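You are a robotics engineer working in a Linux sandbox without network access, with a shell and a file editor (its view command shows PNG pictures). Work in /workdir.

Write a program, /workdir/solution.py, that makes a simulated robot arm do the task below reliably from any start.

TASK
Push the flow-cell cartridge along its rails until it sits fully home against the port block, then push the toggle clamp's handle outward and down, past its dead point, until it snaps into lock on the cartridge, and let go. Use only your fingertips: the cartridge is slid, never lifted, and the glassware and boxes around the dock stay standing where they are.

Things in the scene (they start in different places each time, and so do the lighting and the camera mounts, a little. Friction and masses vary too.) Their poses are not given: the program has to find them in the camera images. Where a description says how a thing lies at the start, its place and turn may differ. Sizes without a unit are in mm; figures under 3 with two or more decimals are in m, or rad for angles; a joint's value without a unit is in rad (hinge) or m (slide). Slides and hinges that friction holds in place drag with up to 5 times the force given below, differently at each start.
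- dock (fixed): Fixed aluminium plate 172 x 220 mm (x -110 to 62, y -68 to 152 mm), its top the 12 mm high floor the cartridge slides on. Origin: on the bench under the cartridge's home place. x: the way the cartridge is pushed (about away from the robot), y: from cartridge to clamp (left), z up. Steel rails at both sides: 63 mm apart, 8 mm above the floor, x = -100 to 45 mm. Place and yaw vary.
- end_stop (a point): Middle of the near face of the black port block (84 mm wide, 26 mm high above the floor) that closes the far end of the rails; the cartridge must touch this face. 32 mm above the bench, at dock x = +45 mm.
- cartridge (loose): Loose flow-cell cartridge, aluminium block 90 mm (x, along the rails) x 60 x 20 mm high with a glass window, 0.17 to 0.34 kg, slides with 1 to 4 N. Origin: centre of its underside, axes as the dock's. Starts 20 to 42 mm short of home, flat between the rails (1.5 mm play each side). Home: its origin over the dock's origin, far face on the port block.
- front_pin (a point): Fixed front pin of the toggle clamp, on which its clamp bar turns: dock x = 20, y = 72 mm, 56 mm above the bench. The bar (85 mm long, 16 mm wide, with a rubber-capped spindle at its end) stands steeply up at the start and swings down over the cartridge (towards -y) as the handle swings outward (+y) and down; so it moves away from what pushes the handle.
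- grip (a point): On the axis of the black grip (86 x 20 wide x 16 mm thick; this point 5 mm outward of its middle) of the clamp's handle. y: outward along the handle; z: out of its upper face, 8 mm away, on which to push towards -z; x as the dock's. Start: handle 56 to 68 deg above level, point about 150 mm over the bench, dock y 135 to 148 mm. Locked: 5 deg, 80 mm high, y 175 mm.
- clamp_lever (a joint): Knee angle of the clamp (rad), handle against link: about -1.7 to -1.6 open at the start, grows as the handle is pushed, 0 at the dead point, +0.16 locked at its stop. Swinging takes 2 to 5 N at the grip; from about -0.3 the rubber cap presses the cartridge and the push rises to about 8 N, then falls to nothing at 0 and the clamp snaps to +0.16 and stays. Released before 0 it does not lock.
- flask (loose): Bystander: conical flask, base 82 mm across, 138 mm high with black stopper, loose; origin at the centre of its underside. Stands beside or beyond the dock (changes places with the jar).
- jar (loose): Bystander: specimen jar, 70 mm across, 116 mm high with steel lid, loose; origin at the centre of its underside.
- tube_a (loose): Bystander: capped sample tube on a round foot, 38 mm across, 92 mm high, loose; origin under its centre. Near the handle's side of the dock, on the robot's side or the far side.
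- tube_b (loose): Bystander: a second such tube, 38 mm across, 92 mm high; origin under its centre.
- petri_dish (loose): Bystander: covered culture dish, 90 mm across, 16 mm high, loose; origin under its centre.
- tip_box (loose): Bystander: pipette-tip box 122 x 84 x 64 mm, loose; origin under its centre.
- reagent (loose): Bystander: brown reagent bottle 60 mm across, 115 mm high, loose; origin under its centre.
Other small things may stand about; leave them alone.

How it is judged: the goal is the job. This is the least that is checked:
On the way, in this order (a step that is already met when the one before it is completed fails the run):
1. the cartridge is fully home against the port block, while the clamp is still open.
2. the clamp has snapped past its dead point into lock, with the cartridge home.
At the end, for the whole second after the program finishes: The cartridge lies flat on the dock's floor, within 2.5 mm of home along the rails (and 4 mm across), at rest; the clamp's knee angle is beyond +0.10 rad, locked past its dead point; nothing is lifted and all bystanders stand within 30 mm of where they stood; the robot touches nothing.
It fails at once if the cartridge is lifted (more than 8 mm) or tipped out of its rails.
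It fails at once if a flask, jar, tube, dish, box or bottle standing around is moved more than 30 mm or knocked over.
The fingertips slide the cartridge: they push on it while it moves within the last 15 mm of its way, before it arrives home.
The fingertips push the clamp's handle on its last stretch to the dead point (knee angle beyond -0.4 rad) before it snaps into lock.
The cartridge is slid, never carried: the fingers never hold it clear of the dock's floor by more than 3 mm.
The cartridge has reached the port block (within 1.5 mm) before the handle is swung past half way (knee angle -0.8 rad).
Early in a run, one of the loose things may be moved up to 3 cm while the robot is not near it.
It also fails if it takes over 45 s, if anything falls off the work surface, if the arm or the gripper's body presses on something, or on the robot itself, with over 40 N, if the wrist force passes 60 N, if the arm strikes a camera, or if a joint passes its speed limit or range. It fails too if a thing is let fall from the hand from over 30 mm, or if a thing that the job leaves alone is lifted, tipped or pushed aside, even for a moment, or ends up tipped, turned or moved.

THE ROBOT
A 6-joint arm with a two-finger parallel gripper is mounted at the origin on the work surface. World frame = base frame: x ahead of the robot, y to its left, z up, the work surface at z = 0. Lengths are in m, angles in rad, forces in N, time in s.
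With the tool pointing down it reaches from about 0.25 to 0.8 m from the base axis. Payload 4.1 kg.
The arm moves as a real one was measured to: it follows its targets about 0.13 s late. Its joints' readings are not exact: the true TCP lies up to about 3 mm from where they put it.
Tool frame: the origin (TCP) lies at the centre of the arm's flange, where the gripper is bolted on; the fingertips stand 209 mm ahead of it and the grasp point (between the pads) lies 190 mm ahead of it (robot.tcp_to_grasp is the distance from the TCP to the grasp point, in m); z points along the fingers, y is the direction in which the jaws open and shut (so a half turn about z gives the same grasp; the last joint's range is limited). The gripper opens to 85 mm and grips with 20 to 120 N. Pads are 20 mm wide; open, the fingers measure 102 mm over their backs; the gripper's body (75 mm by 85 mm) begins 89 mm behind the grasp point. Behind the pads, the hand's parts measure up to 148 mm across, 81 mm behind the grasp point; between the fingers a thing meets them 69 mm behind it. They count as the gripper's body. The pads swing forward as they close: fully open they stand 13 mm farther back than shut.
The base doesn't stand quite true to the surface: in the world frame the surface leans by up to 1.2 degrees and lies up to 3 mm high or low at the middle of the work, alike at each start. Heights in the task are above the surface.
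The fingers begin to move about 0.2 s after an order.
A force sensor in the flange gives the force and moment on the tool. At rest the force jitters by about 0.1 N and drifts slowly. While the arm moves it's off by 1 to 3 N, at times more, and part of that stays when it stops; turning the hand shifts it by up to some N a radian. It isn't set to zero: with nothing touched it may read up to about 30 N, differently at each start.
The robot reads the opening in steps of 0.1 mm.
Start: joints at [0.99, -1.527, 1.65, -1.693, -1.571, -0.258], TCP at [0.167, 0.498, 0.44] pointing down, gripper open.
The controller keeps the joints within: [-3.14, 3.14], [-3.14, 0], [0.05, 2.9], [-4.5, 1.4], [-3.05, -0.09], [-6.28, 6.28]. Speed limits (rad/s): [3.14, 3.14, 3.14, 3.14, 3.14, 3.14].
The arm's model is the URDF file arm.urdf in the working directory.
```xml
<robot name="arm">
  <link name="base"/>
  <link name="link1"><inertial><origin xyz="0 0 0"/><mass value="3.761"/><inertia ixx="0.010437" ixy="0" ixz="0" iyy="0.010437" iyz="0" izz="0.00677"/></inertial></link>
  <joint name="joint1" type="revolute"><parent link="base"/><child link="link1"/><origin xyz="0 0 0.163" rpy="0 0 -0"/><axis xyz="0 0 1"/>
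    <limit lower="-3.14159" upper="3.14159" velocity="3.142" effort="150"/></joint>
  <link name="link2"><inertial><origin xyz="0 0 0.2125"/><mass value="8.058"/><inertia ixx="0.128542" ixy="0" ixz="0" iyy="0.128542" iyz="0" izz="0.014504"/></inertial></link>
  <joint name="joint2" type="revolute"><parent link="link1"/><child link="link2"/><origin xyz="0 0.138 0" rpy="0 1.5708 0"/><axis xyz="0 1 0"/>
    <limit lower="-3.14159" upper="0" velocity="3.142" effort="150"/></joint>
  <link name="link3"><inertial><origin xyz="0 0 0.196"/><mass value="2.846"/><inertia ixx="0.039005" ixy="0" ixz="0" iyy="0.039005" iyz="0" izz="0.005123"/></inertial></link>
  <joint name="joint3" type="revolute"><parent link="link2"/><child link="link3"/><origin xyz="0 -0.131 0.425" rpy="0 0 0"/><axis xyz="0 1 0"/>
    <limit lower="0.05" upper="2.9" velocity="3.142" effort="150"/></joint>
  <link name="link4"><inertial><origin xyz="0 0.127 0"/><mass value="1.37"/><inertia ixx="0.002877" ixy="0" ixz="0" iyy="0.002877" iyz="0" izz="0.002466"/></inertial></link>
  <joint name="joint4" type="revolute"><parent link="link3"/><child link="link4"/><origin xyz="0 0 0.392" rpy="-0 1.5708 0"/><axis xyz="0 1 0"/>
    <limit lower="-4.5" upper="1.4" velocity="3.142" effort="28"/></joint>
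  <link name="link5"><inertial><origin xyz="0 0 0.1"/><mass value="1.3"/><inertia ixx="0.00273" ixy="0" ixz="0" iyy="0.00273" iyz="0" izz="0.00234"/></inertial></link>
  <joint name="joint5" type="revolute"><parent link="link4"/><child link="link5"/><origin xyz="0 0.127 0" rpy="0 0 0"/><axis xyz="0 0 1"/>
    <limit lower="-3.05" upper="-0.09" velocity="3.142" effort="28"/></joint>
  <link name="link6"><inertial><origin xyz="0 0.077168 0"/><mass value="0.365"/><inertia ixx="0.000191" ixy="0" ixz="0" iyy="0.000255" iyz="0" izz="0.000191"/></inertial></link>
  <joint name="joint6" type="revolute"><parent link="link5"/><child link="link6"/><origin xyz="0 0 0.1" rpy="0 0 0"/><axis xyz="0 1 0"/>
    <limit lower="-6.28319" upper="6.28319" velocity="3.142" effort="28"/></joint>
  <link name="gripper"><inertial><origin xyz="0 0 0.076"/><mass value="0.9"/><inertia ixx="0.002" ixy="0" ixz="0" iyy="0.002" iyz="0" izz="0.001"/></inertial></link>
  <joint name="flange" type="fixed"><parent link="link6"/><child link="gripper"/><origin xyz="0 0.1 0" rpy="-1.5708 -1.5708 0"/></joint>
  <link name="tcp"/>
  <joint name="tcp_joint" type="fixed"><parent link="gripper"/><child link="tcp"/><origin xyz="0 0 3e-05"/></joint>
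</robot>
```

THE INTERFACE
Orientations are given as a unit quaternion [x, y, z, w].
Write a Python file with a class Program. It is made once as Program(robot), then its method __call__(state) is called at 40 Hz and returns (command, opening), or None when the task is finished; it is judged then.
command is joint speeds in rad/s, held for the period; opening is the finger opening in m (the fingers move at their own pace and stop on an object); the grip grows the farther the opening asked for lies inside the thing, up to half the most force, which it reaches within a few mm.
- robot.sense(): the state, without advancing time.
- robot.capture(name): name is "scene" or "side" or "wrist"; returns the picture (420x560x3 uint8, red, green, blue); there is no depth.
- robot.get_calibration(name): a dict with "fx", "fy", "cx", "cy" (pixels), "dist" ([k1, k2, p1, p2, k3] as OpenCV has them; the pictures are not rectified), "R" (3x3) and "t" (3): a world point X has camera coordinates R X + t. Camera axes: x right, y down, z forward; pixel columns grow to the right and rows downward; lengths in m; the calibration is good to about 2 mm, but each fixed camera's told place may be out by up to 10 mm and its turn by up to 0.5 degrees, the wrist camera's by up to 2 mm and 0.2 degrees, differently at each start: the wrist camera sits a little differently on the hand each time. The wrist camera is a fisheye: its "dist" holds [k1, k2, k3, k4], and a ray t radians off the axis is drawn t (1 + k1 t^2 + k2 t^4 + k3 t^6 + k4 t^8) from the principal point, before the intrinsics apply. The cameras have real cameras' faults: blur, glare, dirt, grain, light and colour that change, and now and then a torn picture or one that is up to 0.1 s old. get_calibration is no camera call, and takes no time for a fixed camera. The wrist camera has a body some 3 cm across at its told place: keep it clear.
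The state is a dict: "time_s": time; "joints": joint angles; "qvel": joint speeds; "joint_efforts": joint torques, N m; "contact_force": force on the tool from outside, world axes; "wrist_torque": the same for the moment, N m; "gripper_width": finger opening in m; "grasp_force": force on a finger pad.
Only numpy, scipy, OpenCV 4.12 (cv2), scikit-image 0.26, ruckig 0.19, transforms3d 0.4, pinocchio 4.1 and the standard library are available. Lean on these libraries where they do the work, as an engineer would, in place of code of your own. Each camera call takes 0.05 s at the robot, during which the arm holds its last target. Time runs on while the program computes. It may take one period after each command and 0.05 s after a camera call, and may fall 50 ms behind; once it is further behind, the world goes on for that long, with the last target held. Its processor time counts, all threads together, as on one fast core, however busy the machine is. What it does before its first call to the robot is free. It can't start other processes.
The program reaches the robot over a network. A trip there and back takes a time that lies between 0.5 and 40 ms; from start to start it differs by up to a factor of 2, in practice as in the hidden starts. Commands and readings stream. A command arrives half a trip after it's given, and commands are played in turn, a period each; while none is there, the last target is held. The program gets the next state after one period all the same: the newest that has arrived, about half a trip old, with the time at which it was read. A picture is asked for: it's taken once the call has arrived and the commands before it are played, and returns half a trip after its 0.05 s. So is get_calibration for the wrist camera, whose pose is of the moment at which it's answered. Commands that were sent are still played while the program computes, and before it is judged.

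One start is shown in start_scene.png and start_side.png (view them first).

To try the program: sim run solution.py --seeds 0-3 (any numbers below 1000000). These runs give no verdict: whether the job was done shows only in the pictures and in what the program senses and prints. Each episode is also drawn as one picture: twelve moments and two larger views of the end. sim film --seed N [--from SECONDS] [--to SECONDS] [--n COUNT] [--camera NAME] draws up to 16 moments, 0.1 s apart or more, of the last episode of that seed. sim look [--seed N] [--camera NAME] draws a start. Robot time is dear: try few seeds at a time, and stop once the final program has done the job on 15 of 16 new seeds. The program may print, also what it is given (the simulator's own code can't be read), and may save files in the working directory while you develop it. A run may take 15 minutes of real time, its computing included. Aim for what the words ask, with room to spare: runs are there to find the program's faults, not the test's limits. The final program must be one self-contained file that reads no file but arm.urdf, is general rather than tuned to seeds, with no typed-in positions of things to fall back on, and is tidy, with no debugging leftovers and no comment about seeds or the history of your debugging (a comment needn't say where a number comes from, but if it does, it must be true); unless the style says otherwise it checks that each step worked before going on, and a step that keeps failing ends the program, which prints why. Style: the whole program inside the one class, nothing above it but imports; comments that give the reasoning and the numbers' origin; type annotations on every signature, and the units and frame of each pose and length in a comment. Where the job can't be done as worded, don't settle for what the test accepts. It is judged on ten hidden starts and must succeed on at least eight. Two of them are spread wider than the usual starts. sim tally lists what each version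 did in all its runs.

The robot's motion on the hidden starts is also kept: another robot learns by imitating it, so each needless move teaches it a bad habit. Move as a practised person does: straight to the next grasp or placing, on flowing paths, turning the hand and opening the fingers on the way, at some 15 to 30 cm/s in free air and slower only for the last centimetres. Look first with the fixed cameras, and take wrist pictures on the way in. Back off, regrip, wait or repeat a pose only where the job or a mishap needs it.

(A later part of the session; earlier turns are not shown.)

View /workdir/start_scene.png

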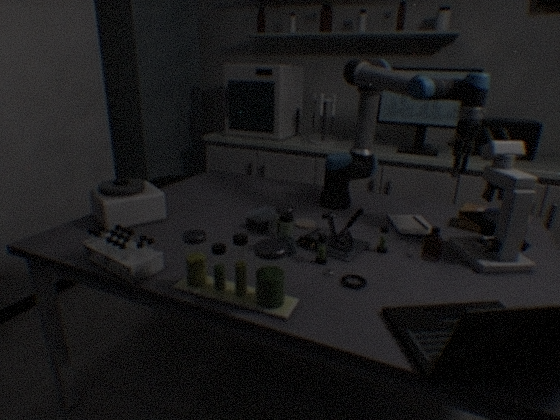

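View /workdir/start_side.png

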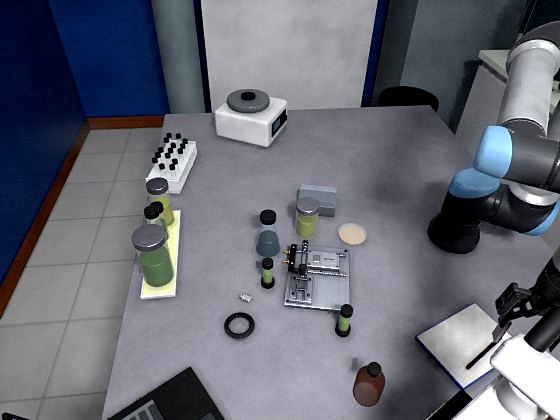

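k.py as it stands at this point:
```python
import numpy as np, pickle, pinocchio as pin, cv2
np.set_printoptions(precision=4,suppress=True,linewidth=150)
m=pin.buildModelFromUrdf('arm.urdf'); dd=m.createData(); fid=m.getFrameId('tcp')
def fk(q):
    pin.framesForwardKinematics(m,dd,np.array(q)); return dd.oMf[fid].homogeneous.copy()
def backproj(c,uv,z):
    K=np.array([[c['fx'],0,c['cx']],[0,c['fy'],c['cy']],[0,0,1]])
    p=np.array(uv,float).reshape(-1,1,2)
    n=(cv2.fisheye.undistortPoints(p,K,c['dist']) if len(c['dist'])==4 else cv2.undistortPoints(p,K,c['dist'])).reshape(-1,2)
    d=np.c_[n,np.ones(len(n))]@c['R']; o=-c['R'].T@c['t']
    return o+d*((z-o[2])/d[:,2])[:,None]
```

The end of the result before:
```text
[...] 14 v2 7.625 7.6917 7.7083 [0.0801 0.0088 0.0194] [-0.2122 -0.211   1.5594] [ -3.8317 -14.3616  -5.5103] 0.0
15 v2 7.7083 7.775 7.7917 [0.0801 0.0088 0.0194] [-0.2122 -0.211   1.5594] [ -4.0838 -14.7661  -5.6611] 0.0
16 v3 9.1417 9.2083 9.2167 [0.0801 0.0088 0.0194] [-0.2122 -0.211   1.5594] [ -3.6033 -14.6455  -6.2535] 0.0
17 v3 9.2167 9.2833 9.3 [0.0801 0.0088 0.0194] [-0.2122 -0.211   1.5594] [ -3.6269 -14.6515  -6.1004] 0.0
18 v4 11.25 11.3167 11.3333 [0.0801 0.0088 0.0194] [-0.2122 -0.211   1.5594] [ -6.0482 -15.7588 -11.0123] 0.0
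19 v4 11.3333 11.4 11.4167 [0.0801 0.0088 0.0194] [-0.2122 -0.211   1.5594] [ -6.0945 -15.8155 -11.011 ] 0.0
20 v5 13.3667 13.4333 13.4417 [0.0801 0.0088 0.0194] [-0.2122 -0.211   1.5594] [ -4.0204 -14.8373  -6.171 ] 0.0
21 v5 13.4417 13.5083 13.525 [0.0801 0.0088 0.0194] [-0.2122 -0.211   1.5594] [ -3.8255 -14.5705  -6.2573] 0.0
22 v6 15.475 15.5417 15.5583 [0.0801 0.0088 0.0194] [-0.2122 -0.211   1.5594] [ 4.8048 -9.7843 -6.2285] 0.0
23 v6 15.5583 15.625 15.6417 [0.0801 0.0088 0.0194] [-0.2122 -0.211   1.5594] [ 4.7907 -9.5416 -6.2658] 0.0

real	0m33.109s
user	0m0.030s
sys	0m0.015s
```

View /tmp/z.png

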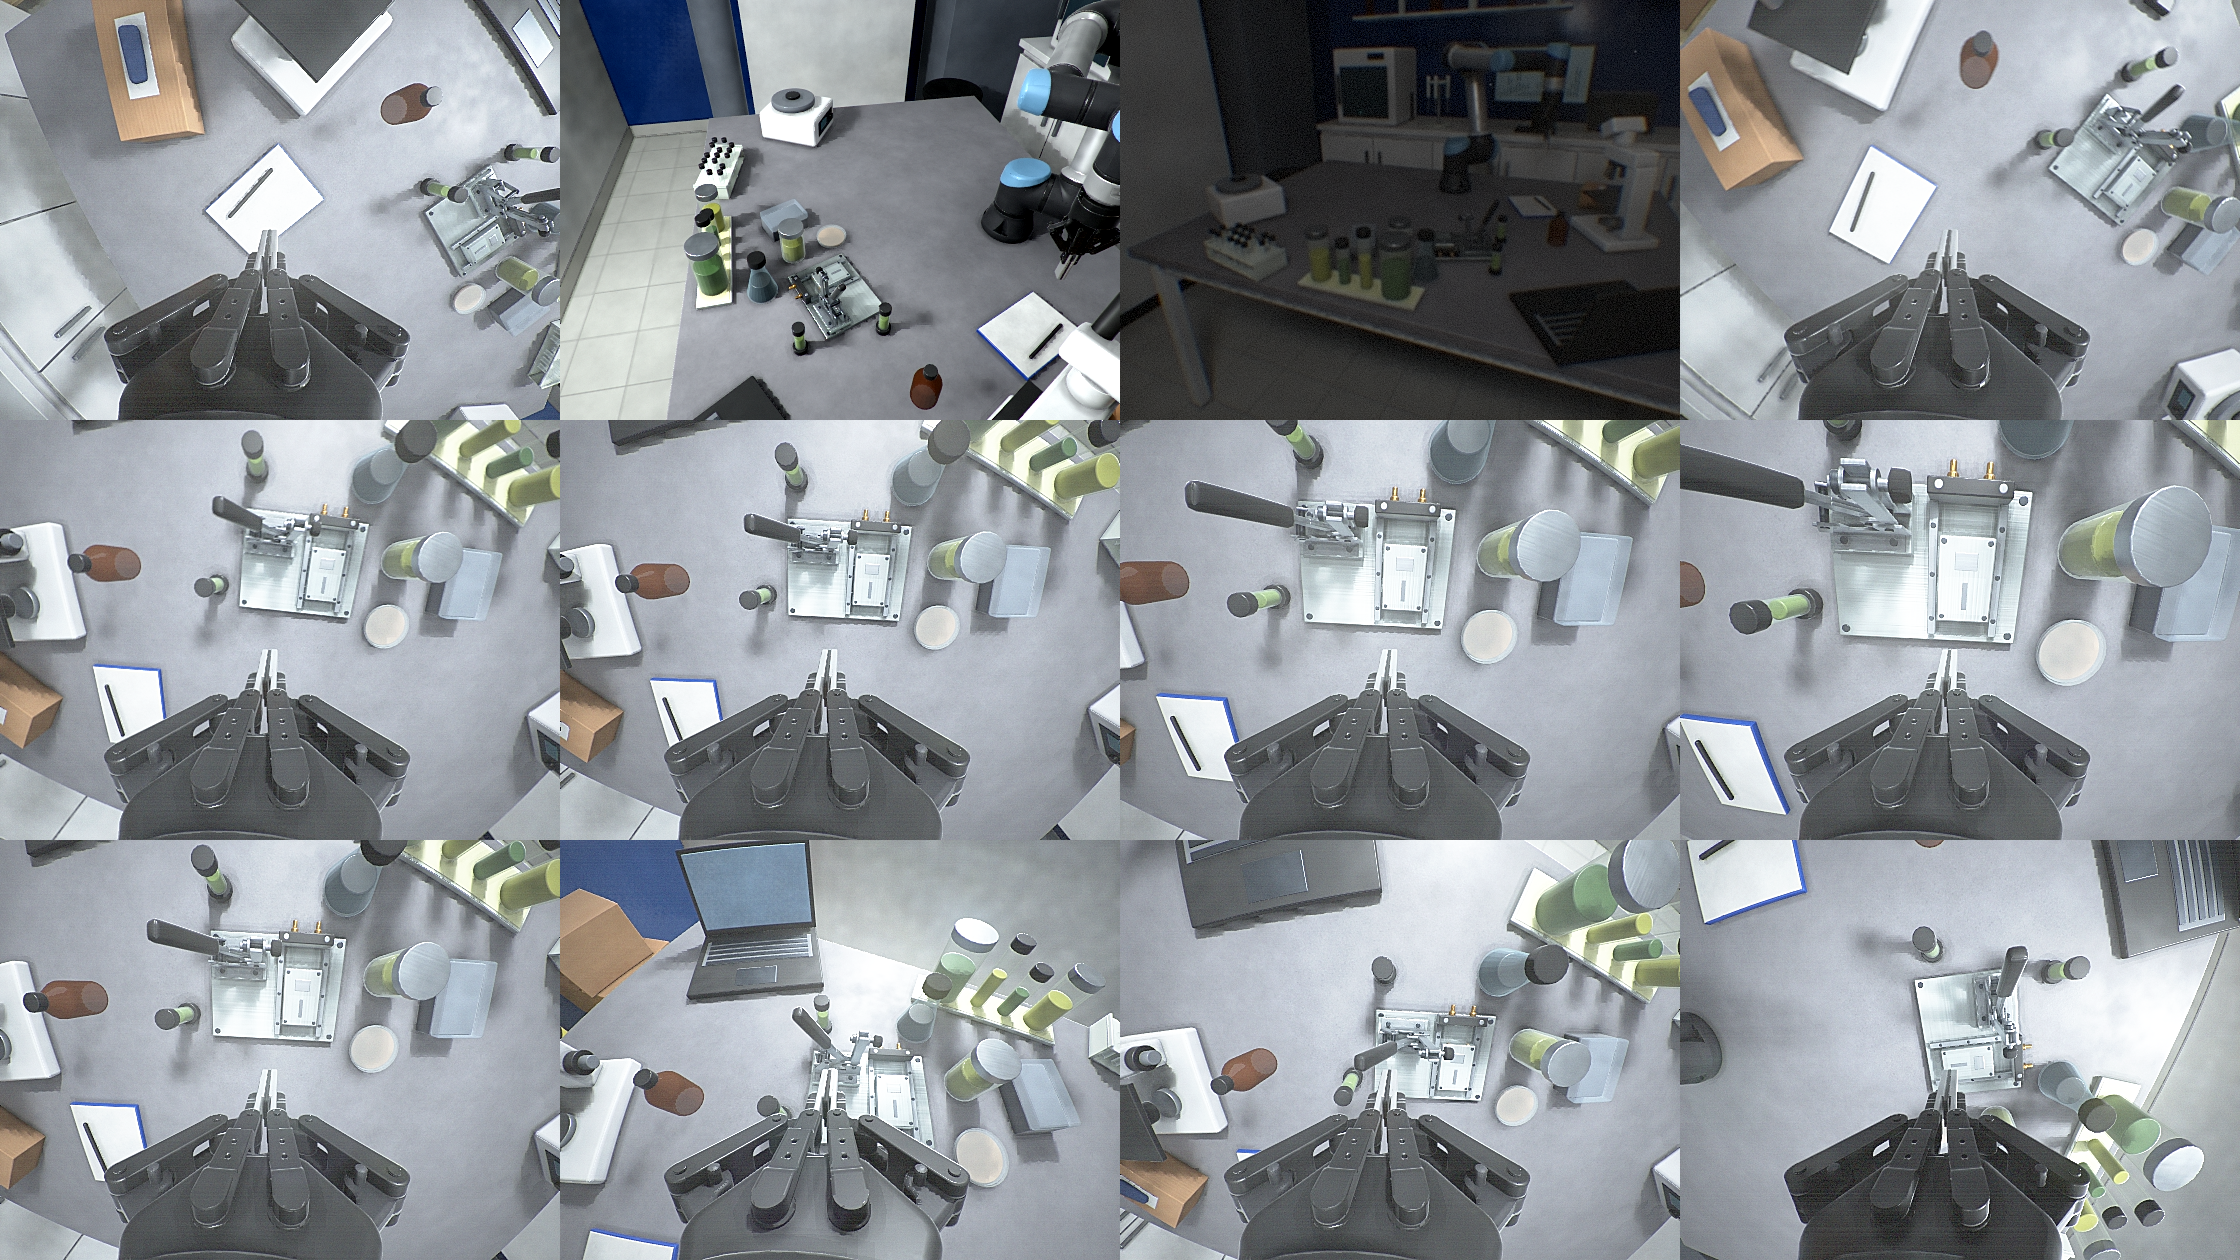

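```bash
cd /workdir; python3 -c "
from k import *
P,L=pickle.load(open('data/p1.pkl','rb'))
im=P[14]['im'][0:250,0:380,::-1]
cv2.imwrite('/tmp/z.png',cv2.resize(im,None,fx=5,fy=5,interpolation=cv2.INTER_CUBIC))
a=P[18]['im'][150:310,220:380,::-1];b=P[22]['im'][100:260,220:380,::-1]
cv2.imwrite('/tmp/z2.png',cv2.resize(np.hstack([a,b]),None,fx=6,fy=6,interpolation=cv2.INTER_CUBIC))
"
```

View /tmp/z.png

View /tmp/z2.png

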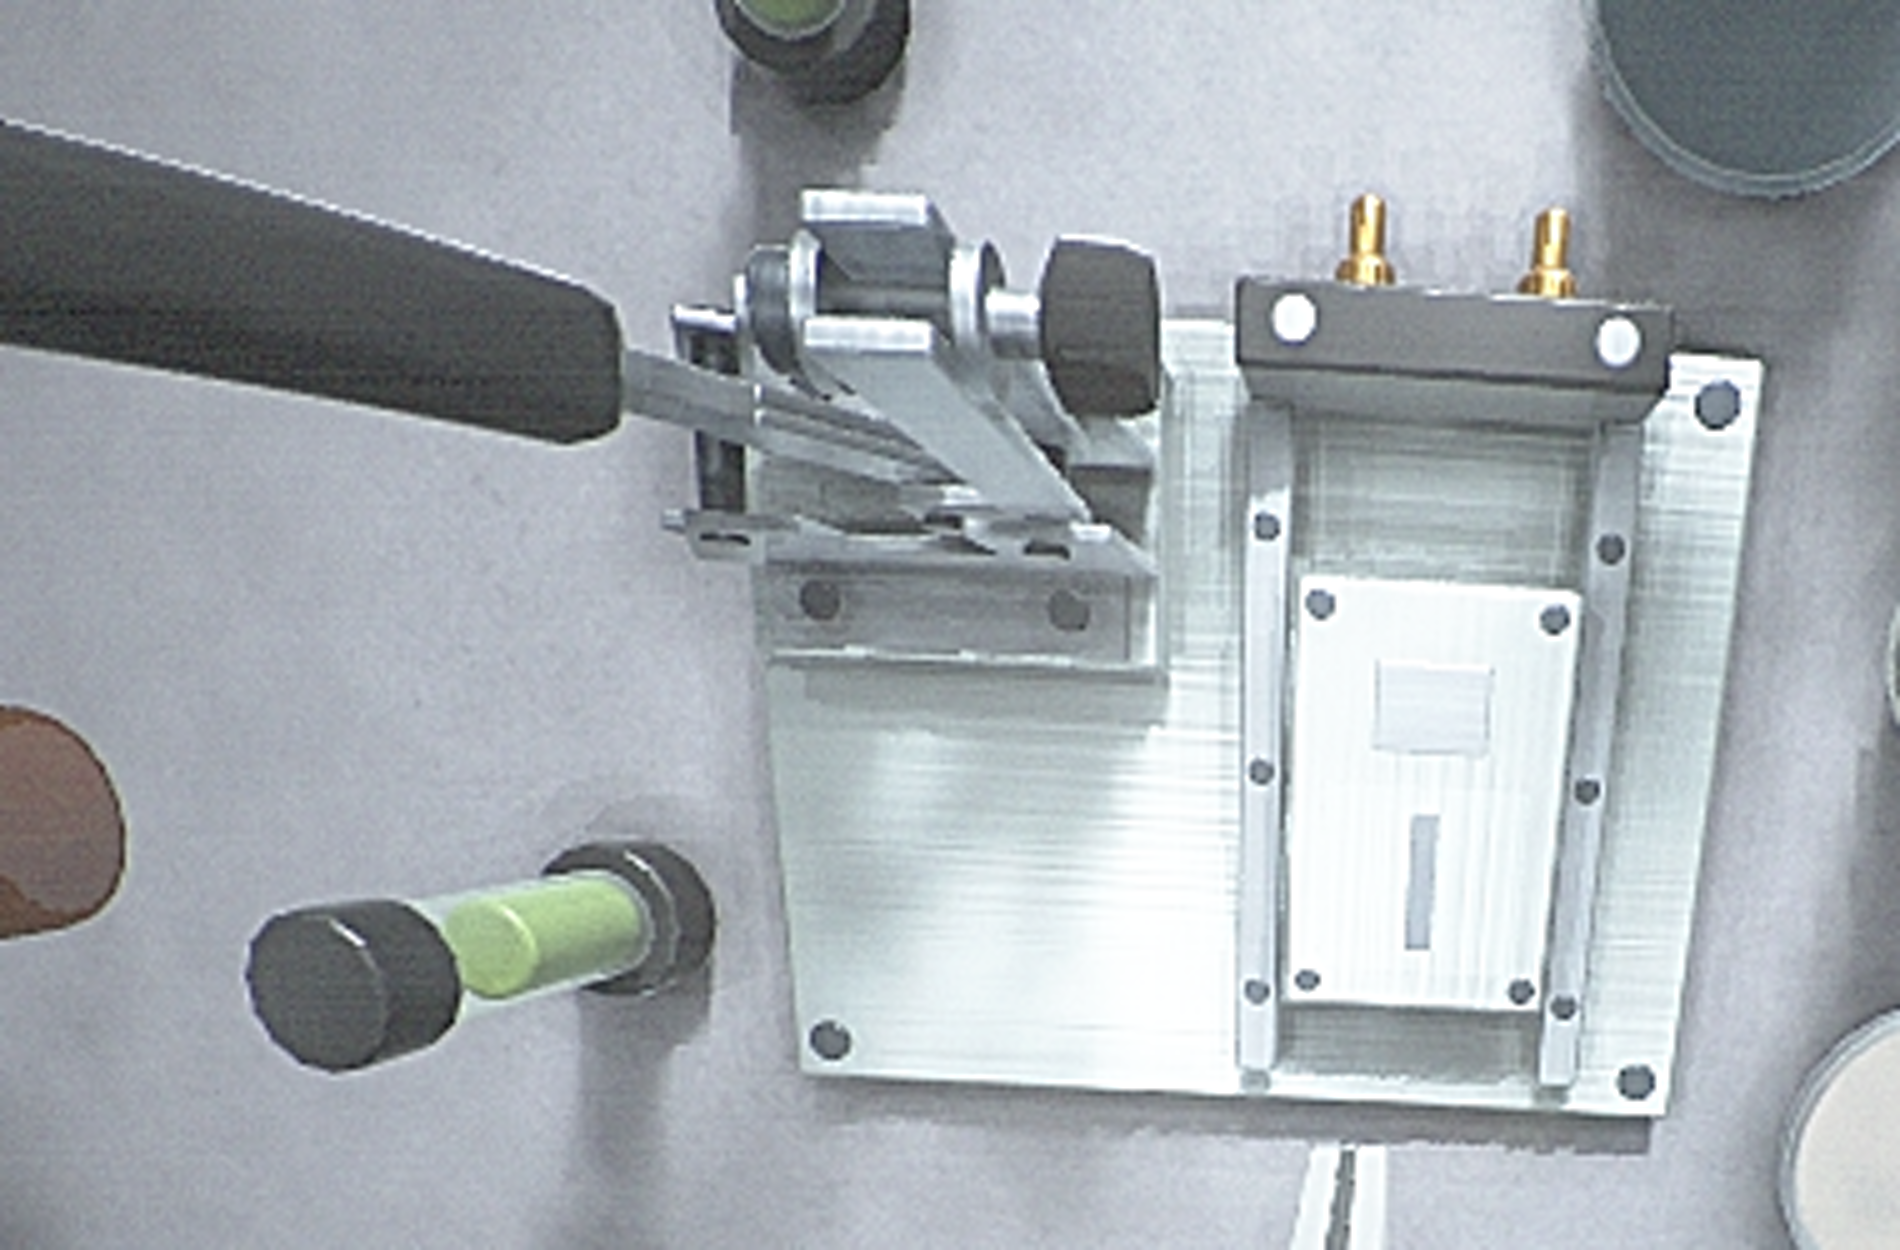

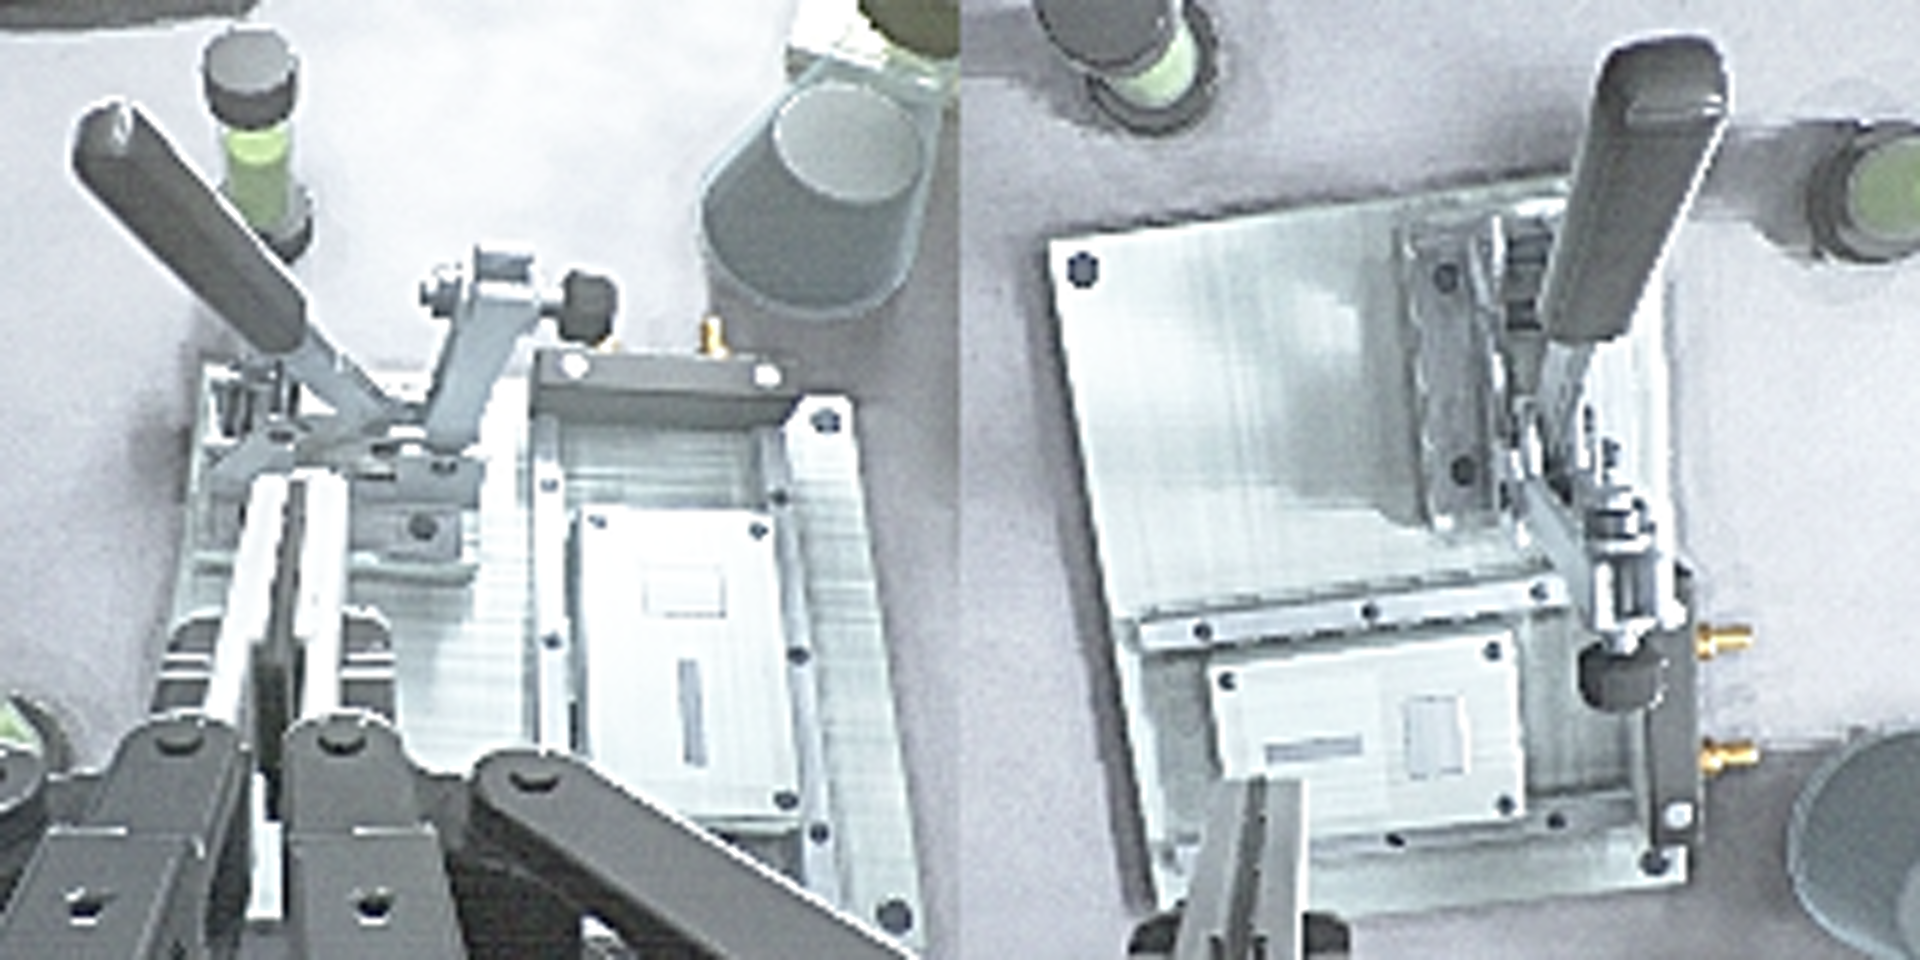

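```bash
cd /workdir; cat >> k.py <<'E'
def proj(c,X):
    X=np.atleast_2d(X)@c['R'].T+c['t']; d=c['dist']
    if len(d)==4:
        r=np.hypot(X[:,0],X[:,1]); t=np.arctan2(r,X[:,2]); s=t*(1+d[0]*t**2+d[1]*t**4)/r
        n=X[:,:2]*s[:,None]
    else:
        n=X[:,:2]/X[:,2:]; r2=(n**2).sum(1,keepdims=True); n=n*(1+d[0]*r2+d[1]*r2**2)
    return n*[c['fx'],c['fy']]+[c['cx'],c['cy']]
E
cat > tri.py <<'E'
from k import *
from scipy.optimize import least_squares
from scipy.spatial.transform import Rotation as Rot
P,L=pickle.load(open('data/p1.pkl','rb'))
pts={'pl_nl':(830,1041,.012),'pl_nr':(1636,1081,.012),'pl_fr':(1717,404,.012),'rl1':(1257,989,.02),'rl2':(1261,771,.02),'rl3':(1266,525,.02),'rr1':(1563,1006,.02),'rr2':(1587,790,.02),'rr3':(1610,548,.02),
'c1':(1306,979,.032),'c2':(1521,991,.032),'c3':(1320,603,.032),'c4':(1554,619,.032),'b1':(820,600,.026),'b2':(1069,610,.026),'w1':(1294,317,.038),'w2':(1617,342,.038)}
V=[10,11,12,13,14,15,16,17,20,21,22,23,18]
def blob(im,uv,sg,sign):
    g=im.mean(2).astype(np.float32); r=sign*(cv2.GaussianBlur(g,(0,0),sg*1.6)-cv2.GaussianBlur(g,(0,0),sg))
    p=cv2.resize(cv2.getRectSubPix(r,(7,7),tuple(map(float,uv))),None,fx=15,fy=15,interpolation=cv2.INTER_CUBIC)
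    p=cv2.GaussianBlur(p,(0,0),6)
    j,i=np.unravel_index(p.argmax(),p.shape); return uv+(np.array([i,j])-52)/15,p.max()
X={}
for n,(u,v,z) in pts.items():
    x=backproj(P[14]['cal'],[(u-2)/5,(v-2)/5],z)[0]
    for it in range(2):
        obs=[(P[i]['cal'],*blob(P[i]['im'],proj(P[i]['cal'],x)[0],1.3,-1 if n[0]=='w' else 1)) for i in V]
        obs=[o for o in obs if o[2]>6]
        r=least_squares(lambda x:np.concatenate([proj(c,x)[0]-uv for c,uv,_ in obs]),x,loss='cauchy',f_scale=.4); x=r.x
    X[n]=x; print(n,x,len(obs),np.median(abs(r.fun)))
corn=backproj(P[14]['cal'],(np.array([[803,1072],[1665,1114],[1763,359]])-2)/5,X['pl_nr'][2])
ex=X['pl_fr']-X['pl_nr'];ex/=np.linalg.norm(ex);ey=X['pl_nl']-X['pl_nr'];ey-=ex*(ex@ey);ey/=np.linalg.norm(ey)
R=np.c_[ex,ey,np.cross(ex,ey)];print(Rot.from_matrix(R).as_euler('xyz',degrees=True))
o=X['pl_nr']-R@[-.101,-.059,.012];print(o)
for n in X: print(n,np.round((X[n]-o)@R*1000,1))
print((corn-o)@R*1000)
def dk(uv,z): return ((backproj(P[14]['cal'],(np.array(uv)-2)/5,o[2]+z)-o)@R*1000)
print('block',dk([[1237,280],[1237,362],[1668,388],[1671,308]],.038))
print('rail',dk([[1240,1068],[1275,1070],[1540,1083],[1574,1085]],.02))
print('cart',dk([[1302,577],[1580,592],[1545,1008],[1285,998]],.032))
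print('base',dk([[770,655],[1130,660],[1165,668]],.026))
print('barb',dk([[1366,272],[1549,285],[1368,196]],.024))
pickle.dump((o,R),open('data/dock1.pkl','wb'))
E
python3 tri.py
```

```text
pl_nl [0.4643 0.2306 0.0201] 12 0.14525781941051719
pl_nr [0.531  0.0438 0.009 ] 13 0.280478116096063
pl_fr [0.6735 0.0963 0.0108] 13 0.2333410678481016
rl1 [0.5178 0.1394 0.0221] 12 0.2609329196308323
rl2 [0.5644 0.1566 0.0218] 13 2.1277461307532235
rl3 [0.6114 0.1741 0.0183] 13 0.1718587921079191
rr1 [0.5425 0.0701 0.0167] 13 0.2001637596383432
rr2 [0.5894 0.0886 0.021 ] 13 0.1141872828993229
rr3 [0.6364 0.1054 0.0208] 13 0.137087740586729
c1 [0.5283 0.1291 0.0344] 13 0.07532256579358432
c2 [0.5438 0.0841 0.0283] 13 0.13912666803510376
c3 [0.6001 0.1555 0.0344] 13 0.2635512592489704
c4 [0.6166 0.1114 0.0319] 13 0.20464798075602175
b1 [0.56   0.252  0.0345] 11 0.2491062549326486
b2 [0.5776 0.2036 0.0279] 13 0.3770482920565996
w1 [0.6443 0.1795 0.0387] 13 0.3454320088319207
w2 [0.6654 0.1227 0.0401] 13 0.25553575658823036
[ 3.185  -0.6463 20.2453]
[0.6053 0.1347 0.0015]
pl_nl [-98.9 139.7  12. ]
pl_nr [-101.  -59.   12.]
pl_fr [ 50.8 -59.   12. ]
rl1 [-80.2  35.8  19.5]
rl2 [-30.6  35.8  18.7]
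rl3 [19.6 35.8 14.6]
rr1 [-81.1 -37.9  18.2]
rr2 [-30.6 -36.6  21.9]
rr3 [ 19.3 -37.2  21.2]
c1 [-73.8  23.3  32.5]
c2 [-74.9 -24.6  29.1]
c3 [ 2.8 23.1 31.7]
c4 [  2.9 -24.1  31.7]
b1 [ -1.5 127.4  26. ]
b2 [-1.8 75.6 22.3]
w1 [52.5 30.6 35. ]
w2 [ 52.7 -29.9  39.7]
[[-110.5797  150.6739    0.4407]
 [-109.0397  -68.245    12.6053]
 [  62.139   -69.0053   10.7137]]
block [[ 58.766   40.9411  35.1191]
 [ 44.7023  40.525   35.3011]
 [ 45.2024 -40.901   39.8265]
 [ 59.0325 -40.031   39.6219]]
rail [[-99.1597  38.8766  18.9891]
 [-99.1754  30.5192  19.4544]
 [-98.7537 -33.0381  22.9863]
 [-98.7819 -41.2304  23.4425]]
cart [[  8.2037  27.1466  30.4483]
 [  8.6953 -28.934   33.5634]
 [-77.4685 -29.9374  34.5926]
 [-78.5408  28.0988  31.3753]]
base [[-11.5286 140.2303  18.3689]
 [ -9.1351  62.9859  22.6402]
 [-10.3368  55.612   23.0641]]
barb [[ 66.7588  17.0315  22.3367]
 [ 66.6763 -19.1447  24.3507]
 [ 80.4653  17.3576  22.1637]]
```

```bash
cd /workdir; cat > ba.py <<'E'
exec(open('tri.py').read().split("corn=")[0].replace("print(n,x","0 and print(n,x"))
def model(p):
    rx,rd,ry,cx,hx,hy,cy,bx,b1,b2,bz,wx,wy,rz,cz,wz=p
    M={'pl_nl':(-100,142,12.5),'pl_nr':(-100,-58,12.5),'pl_fr':(52,-58,12.5)}
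    for i in range(3): M[f'rl{i+1}']=(rx+i*rd,ry,rz);M[f'rr{i+1}']=(rx+i*rd,-ry,rz)
    M.update(c1=(cx-hx,cy+hy,cz),c2=(cx-hx,cy-hy,cz),c3=(cx+hx,cy+hy,cz),c4=(cx+hx,cy-hy,cz),b1=(bx,b1,bz),b2=(bx,b2,bz),w1=(wx,wy,wz),w2=(wx,-wy,wz))
    return {k:np.array(v)/1000 for k,v in M.items()}
p0=np.array([-80,50,36.5,-35,39,24,0,-1,128,76,24,53,30,20,32,38.])
o=np.array([.6045,.134,0.001]);yaw=np.radians(20.25)
x=np.r_[p0,np.tile(np.r_[o,0,0,yaw],len(V))]
def W(x,j,m): q=x[16+6*j:22+6*j]; return Rot.from_euler('xyz',q[3:]).apply(m)+q[:3]
for it in range(3):
    M=model(x[:16]); obs=[]
    for j,i in enumerate(V):
        for n in M:
            uv,s=blob(P[i]['im'],proj(P[i]['cal'],W(x,j,M[n]))[0],1.3,-1 if n[0]=='w' else 1)
            if s>8: obs.append((j,n,uv))
    def f(x):
        M=model(x[:16]); out=[]
        for j,i in enumerate(V):
            ob=[q for q in obs if q[0]==j]
            out.append((proj(P[i]['cal'],W(x,j,np.array([M[q[1]] for q in ob])))-[q[2] for q in ob]).ravel())
        return np.concatenate(out)
    r=least_squares(f,x,loss='cauchy',f_scale=.3,x_scale='jac',max_nfev=30);x=r.x
print(x[:16],np.median(abs(r.fun)))
for j,i in enumerate(V): q=x[16+6*j:22+6*j];print(i,q[:3]*1000,np.degrees(q[3:]))
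pickle.dump((V,x[16:].reshape(-1,6)),open('data/ba1.pkl','wb'))
# rectified top view with a 10 mm grid
out=[]
for i,z in [(14,.012),(12,.012)]:
    j=V.index(i); xs,ys=np.meshgrid(np.arange(90,-130,-.25),np.arange(170,-90,-.25),indexing='ij')
    uv=proj(P[i]['cal'],W(x,j,np.c_[xs.ravel()/1000,ys.ravel()/1000,np.full(xs.size,z)])).reshape(*xs.shape,2).astype(np.float32)
    im=cv2.remap(P[i]['im'][:,:,::-1].copy(),uv,None,cv2.INTER_CUBIC)
    cv2.rectangle(im,((170-152)*4,(90-62)*4),((170+68)*4,(90+110)*4),(0,0,255),1);out.append(im)
cv2.imwrite('/tmp/z.png',np.hstack(out))
E
python3 ba.py
```

View /tmp/z.png

```text
[-80.3581  50.3874  36.9692 -35.27    39.038   23.8738  -0.1717  -1.0954 129.6631  76.354   28.5591  54.0708  31.0344  18.7283  30.2057  36.1239] 0.11682780354833255
10 [605.1157 132.9232  -1.7987] [ 1.0775 -0.2737 20.1865]
11 [605.1134 132.8235  -2.1277] [ 0.9969 -0.1711 20.1953]
12 [605.0782 132.832   -1.9433] [ 0.6042  0.4631 20.2549]
13 [605.0632 132.8679  -2.0206] [ 0.6954  0.5193 20.2788]
14 [605.0452 133.0233  -0.8907] [ 1.5167 -0.2664 20.275 ]
15 [604.9656 133.0972  -0.8745] [ 2.1529  0.0388 20.0634]
16 [605.0225 133.0232  -1.8282] [ 1.1857  0.2611 20.1441]
17 [605.123  132.9598  -1.5606] [ 1.0008  0.0882 20.1449]
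20 [603.3514 134.5227   0.5632] [ 2.2536 -0.8855 20.5467]
21 [603.6034 134.7204   1.2187] [ 1.9876 -1.2733 20.5087]
22 [605.778  131.186   -0.8586] [ 0.7651  0.8714 20.0571]
23 [605.7454 131.2342  -0.6345] [ 0.7224  0.7731 20.0617]
18 [603.3231 134.9227   0.1631] [ 2.3228 -0.2449 20.7334]
```

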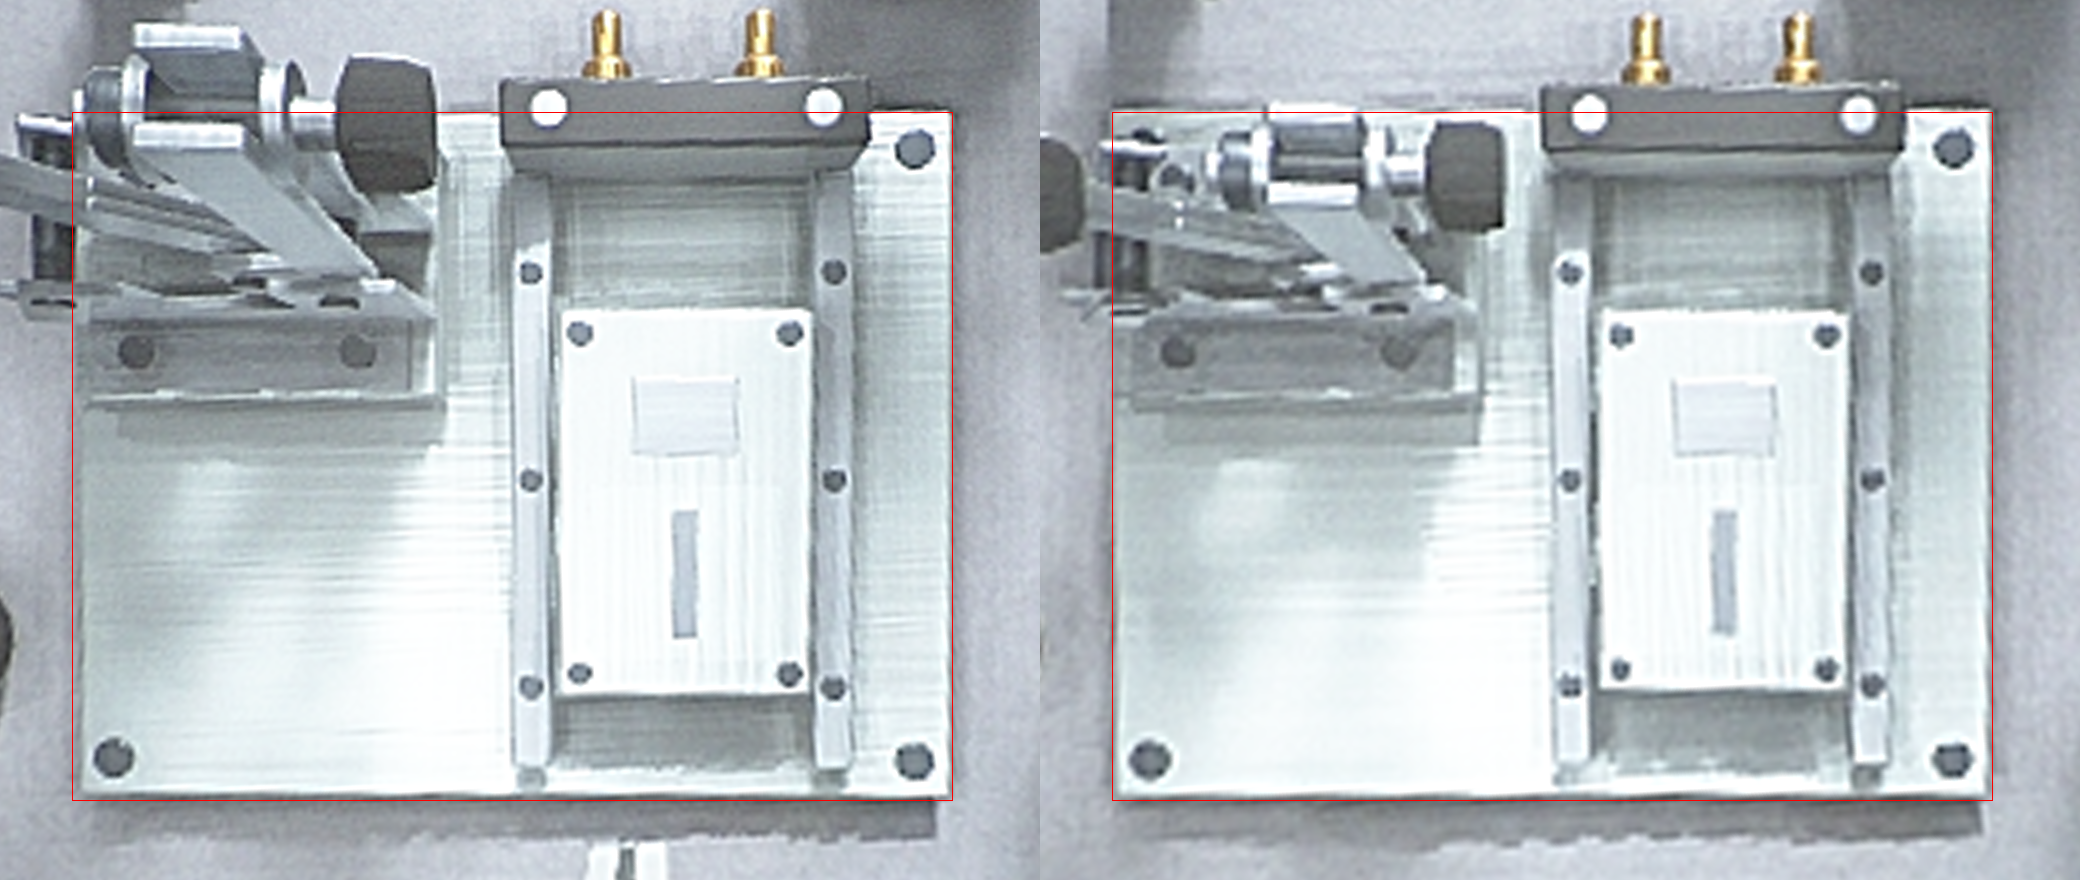

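```bash
cd /workdir; cat > rect.py <<'E'
from k import *
from scipy.spatial.transform import Rotation as Rot
P,L=pickle.load(open('data/p1.pkl','rb'));V,Q=pickle.load(open('data/ba1.pkl','rb'))
def rect(im,cal,q,x0,S=5):
    zs,ys=np.meshgrid(np.arange(200,0,-1/S),np.arange(200,10,-1/S),indexing='ij')
    X=Rot.from_euler('xyz',q[3:]).apply(np.c_[np.full(ys.size,x0),ys.ravel(),zs.ravel()-2]/1000)+q[:3]
    uv=proj(cal,X).reshape(*ys.shape,2).astype(np.float32)
    im=cv2.remap(im[:,:,::-1].copy(),uv,None,cv2.INTER_CUBIC)
    for y in range(20,200,20):
        for z in range(20,200,20): cv2.circle(im,((200-y)*S,(200-z)*S),2,(0,0,255),-1)
        cv2.putText(im,str(y),((200-y)*S,15),0,.5,(0,0,255));cv2.putText(im,str(y),(0,(200-y)*S),0,.5,(0,0,255))
    cv2.circle(im,((200-72)*S,(200-56)*S),5,(0,255,0),1)
    return im
if __name__=='__main__':
  cv2.imwrite('/tmp/z.png',np.hstack([rect(P[18]['im'],P[18]['cal'],Q[V.index(18)],x) for x in (8,18)]))
E
python3 rect.py
```

View /tmp/z.png

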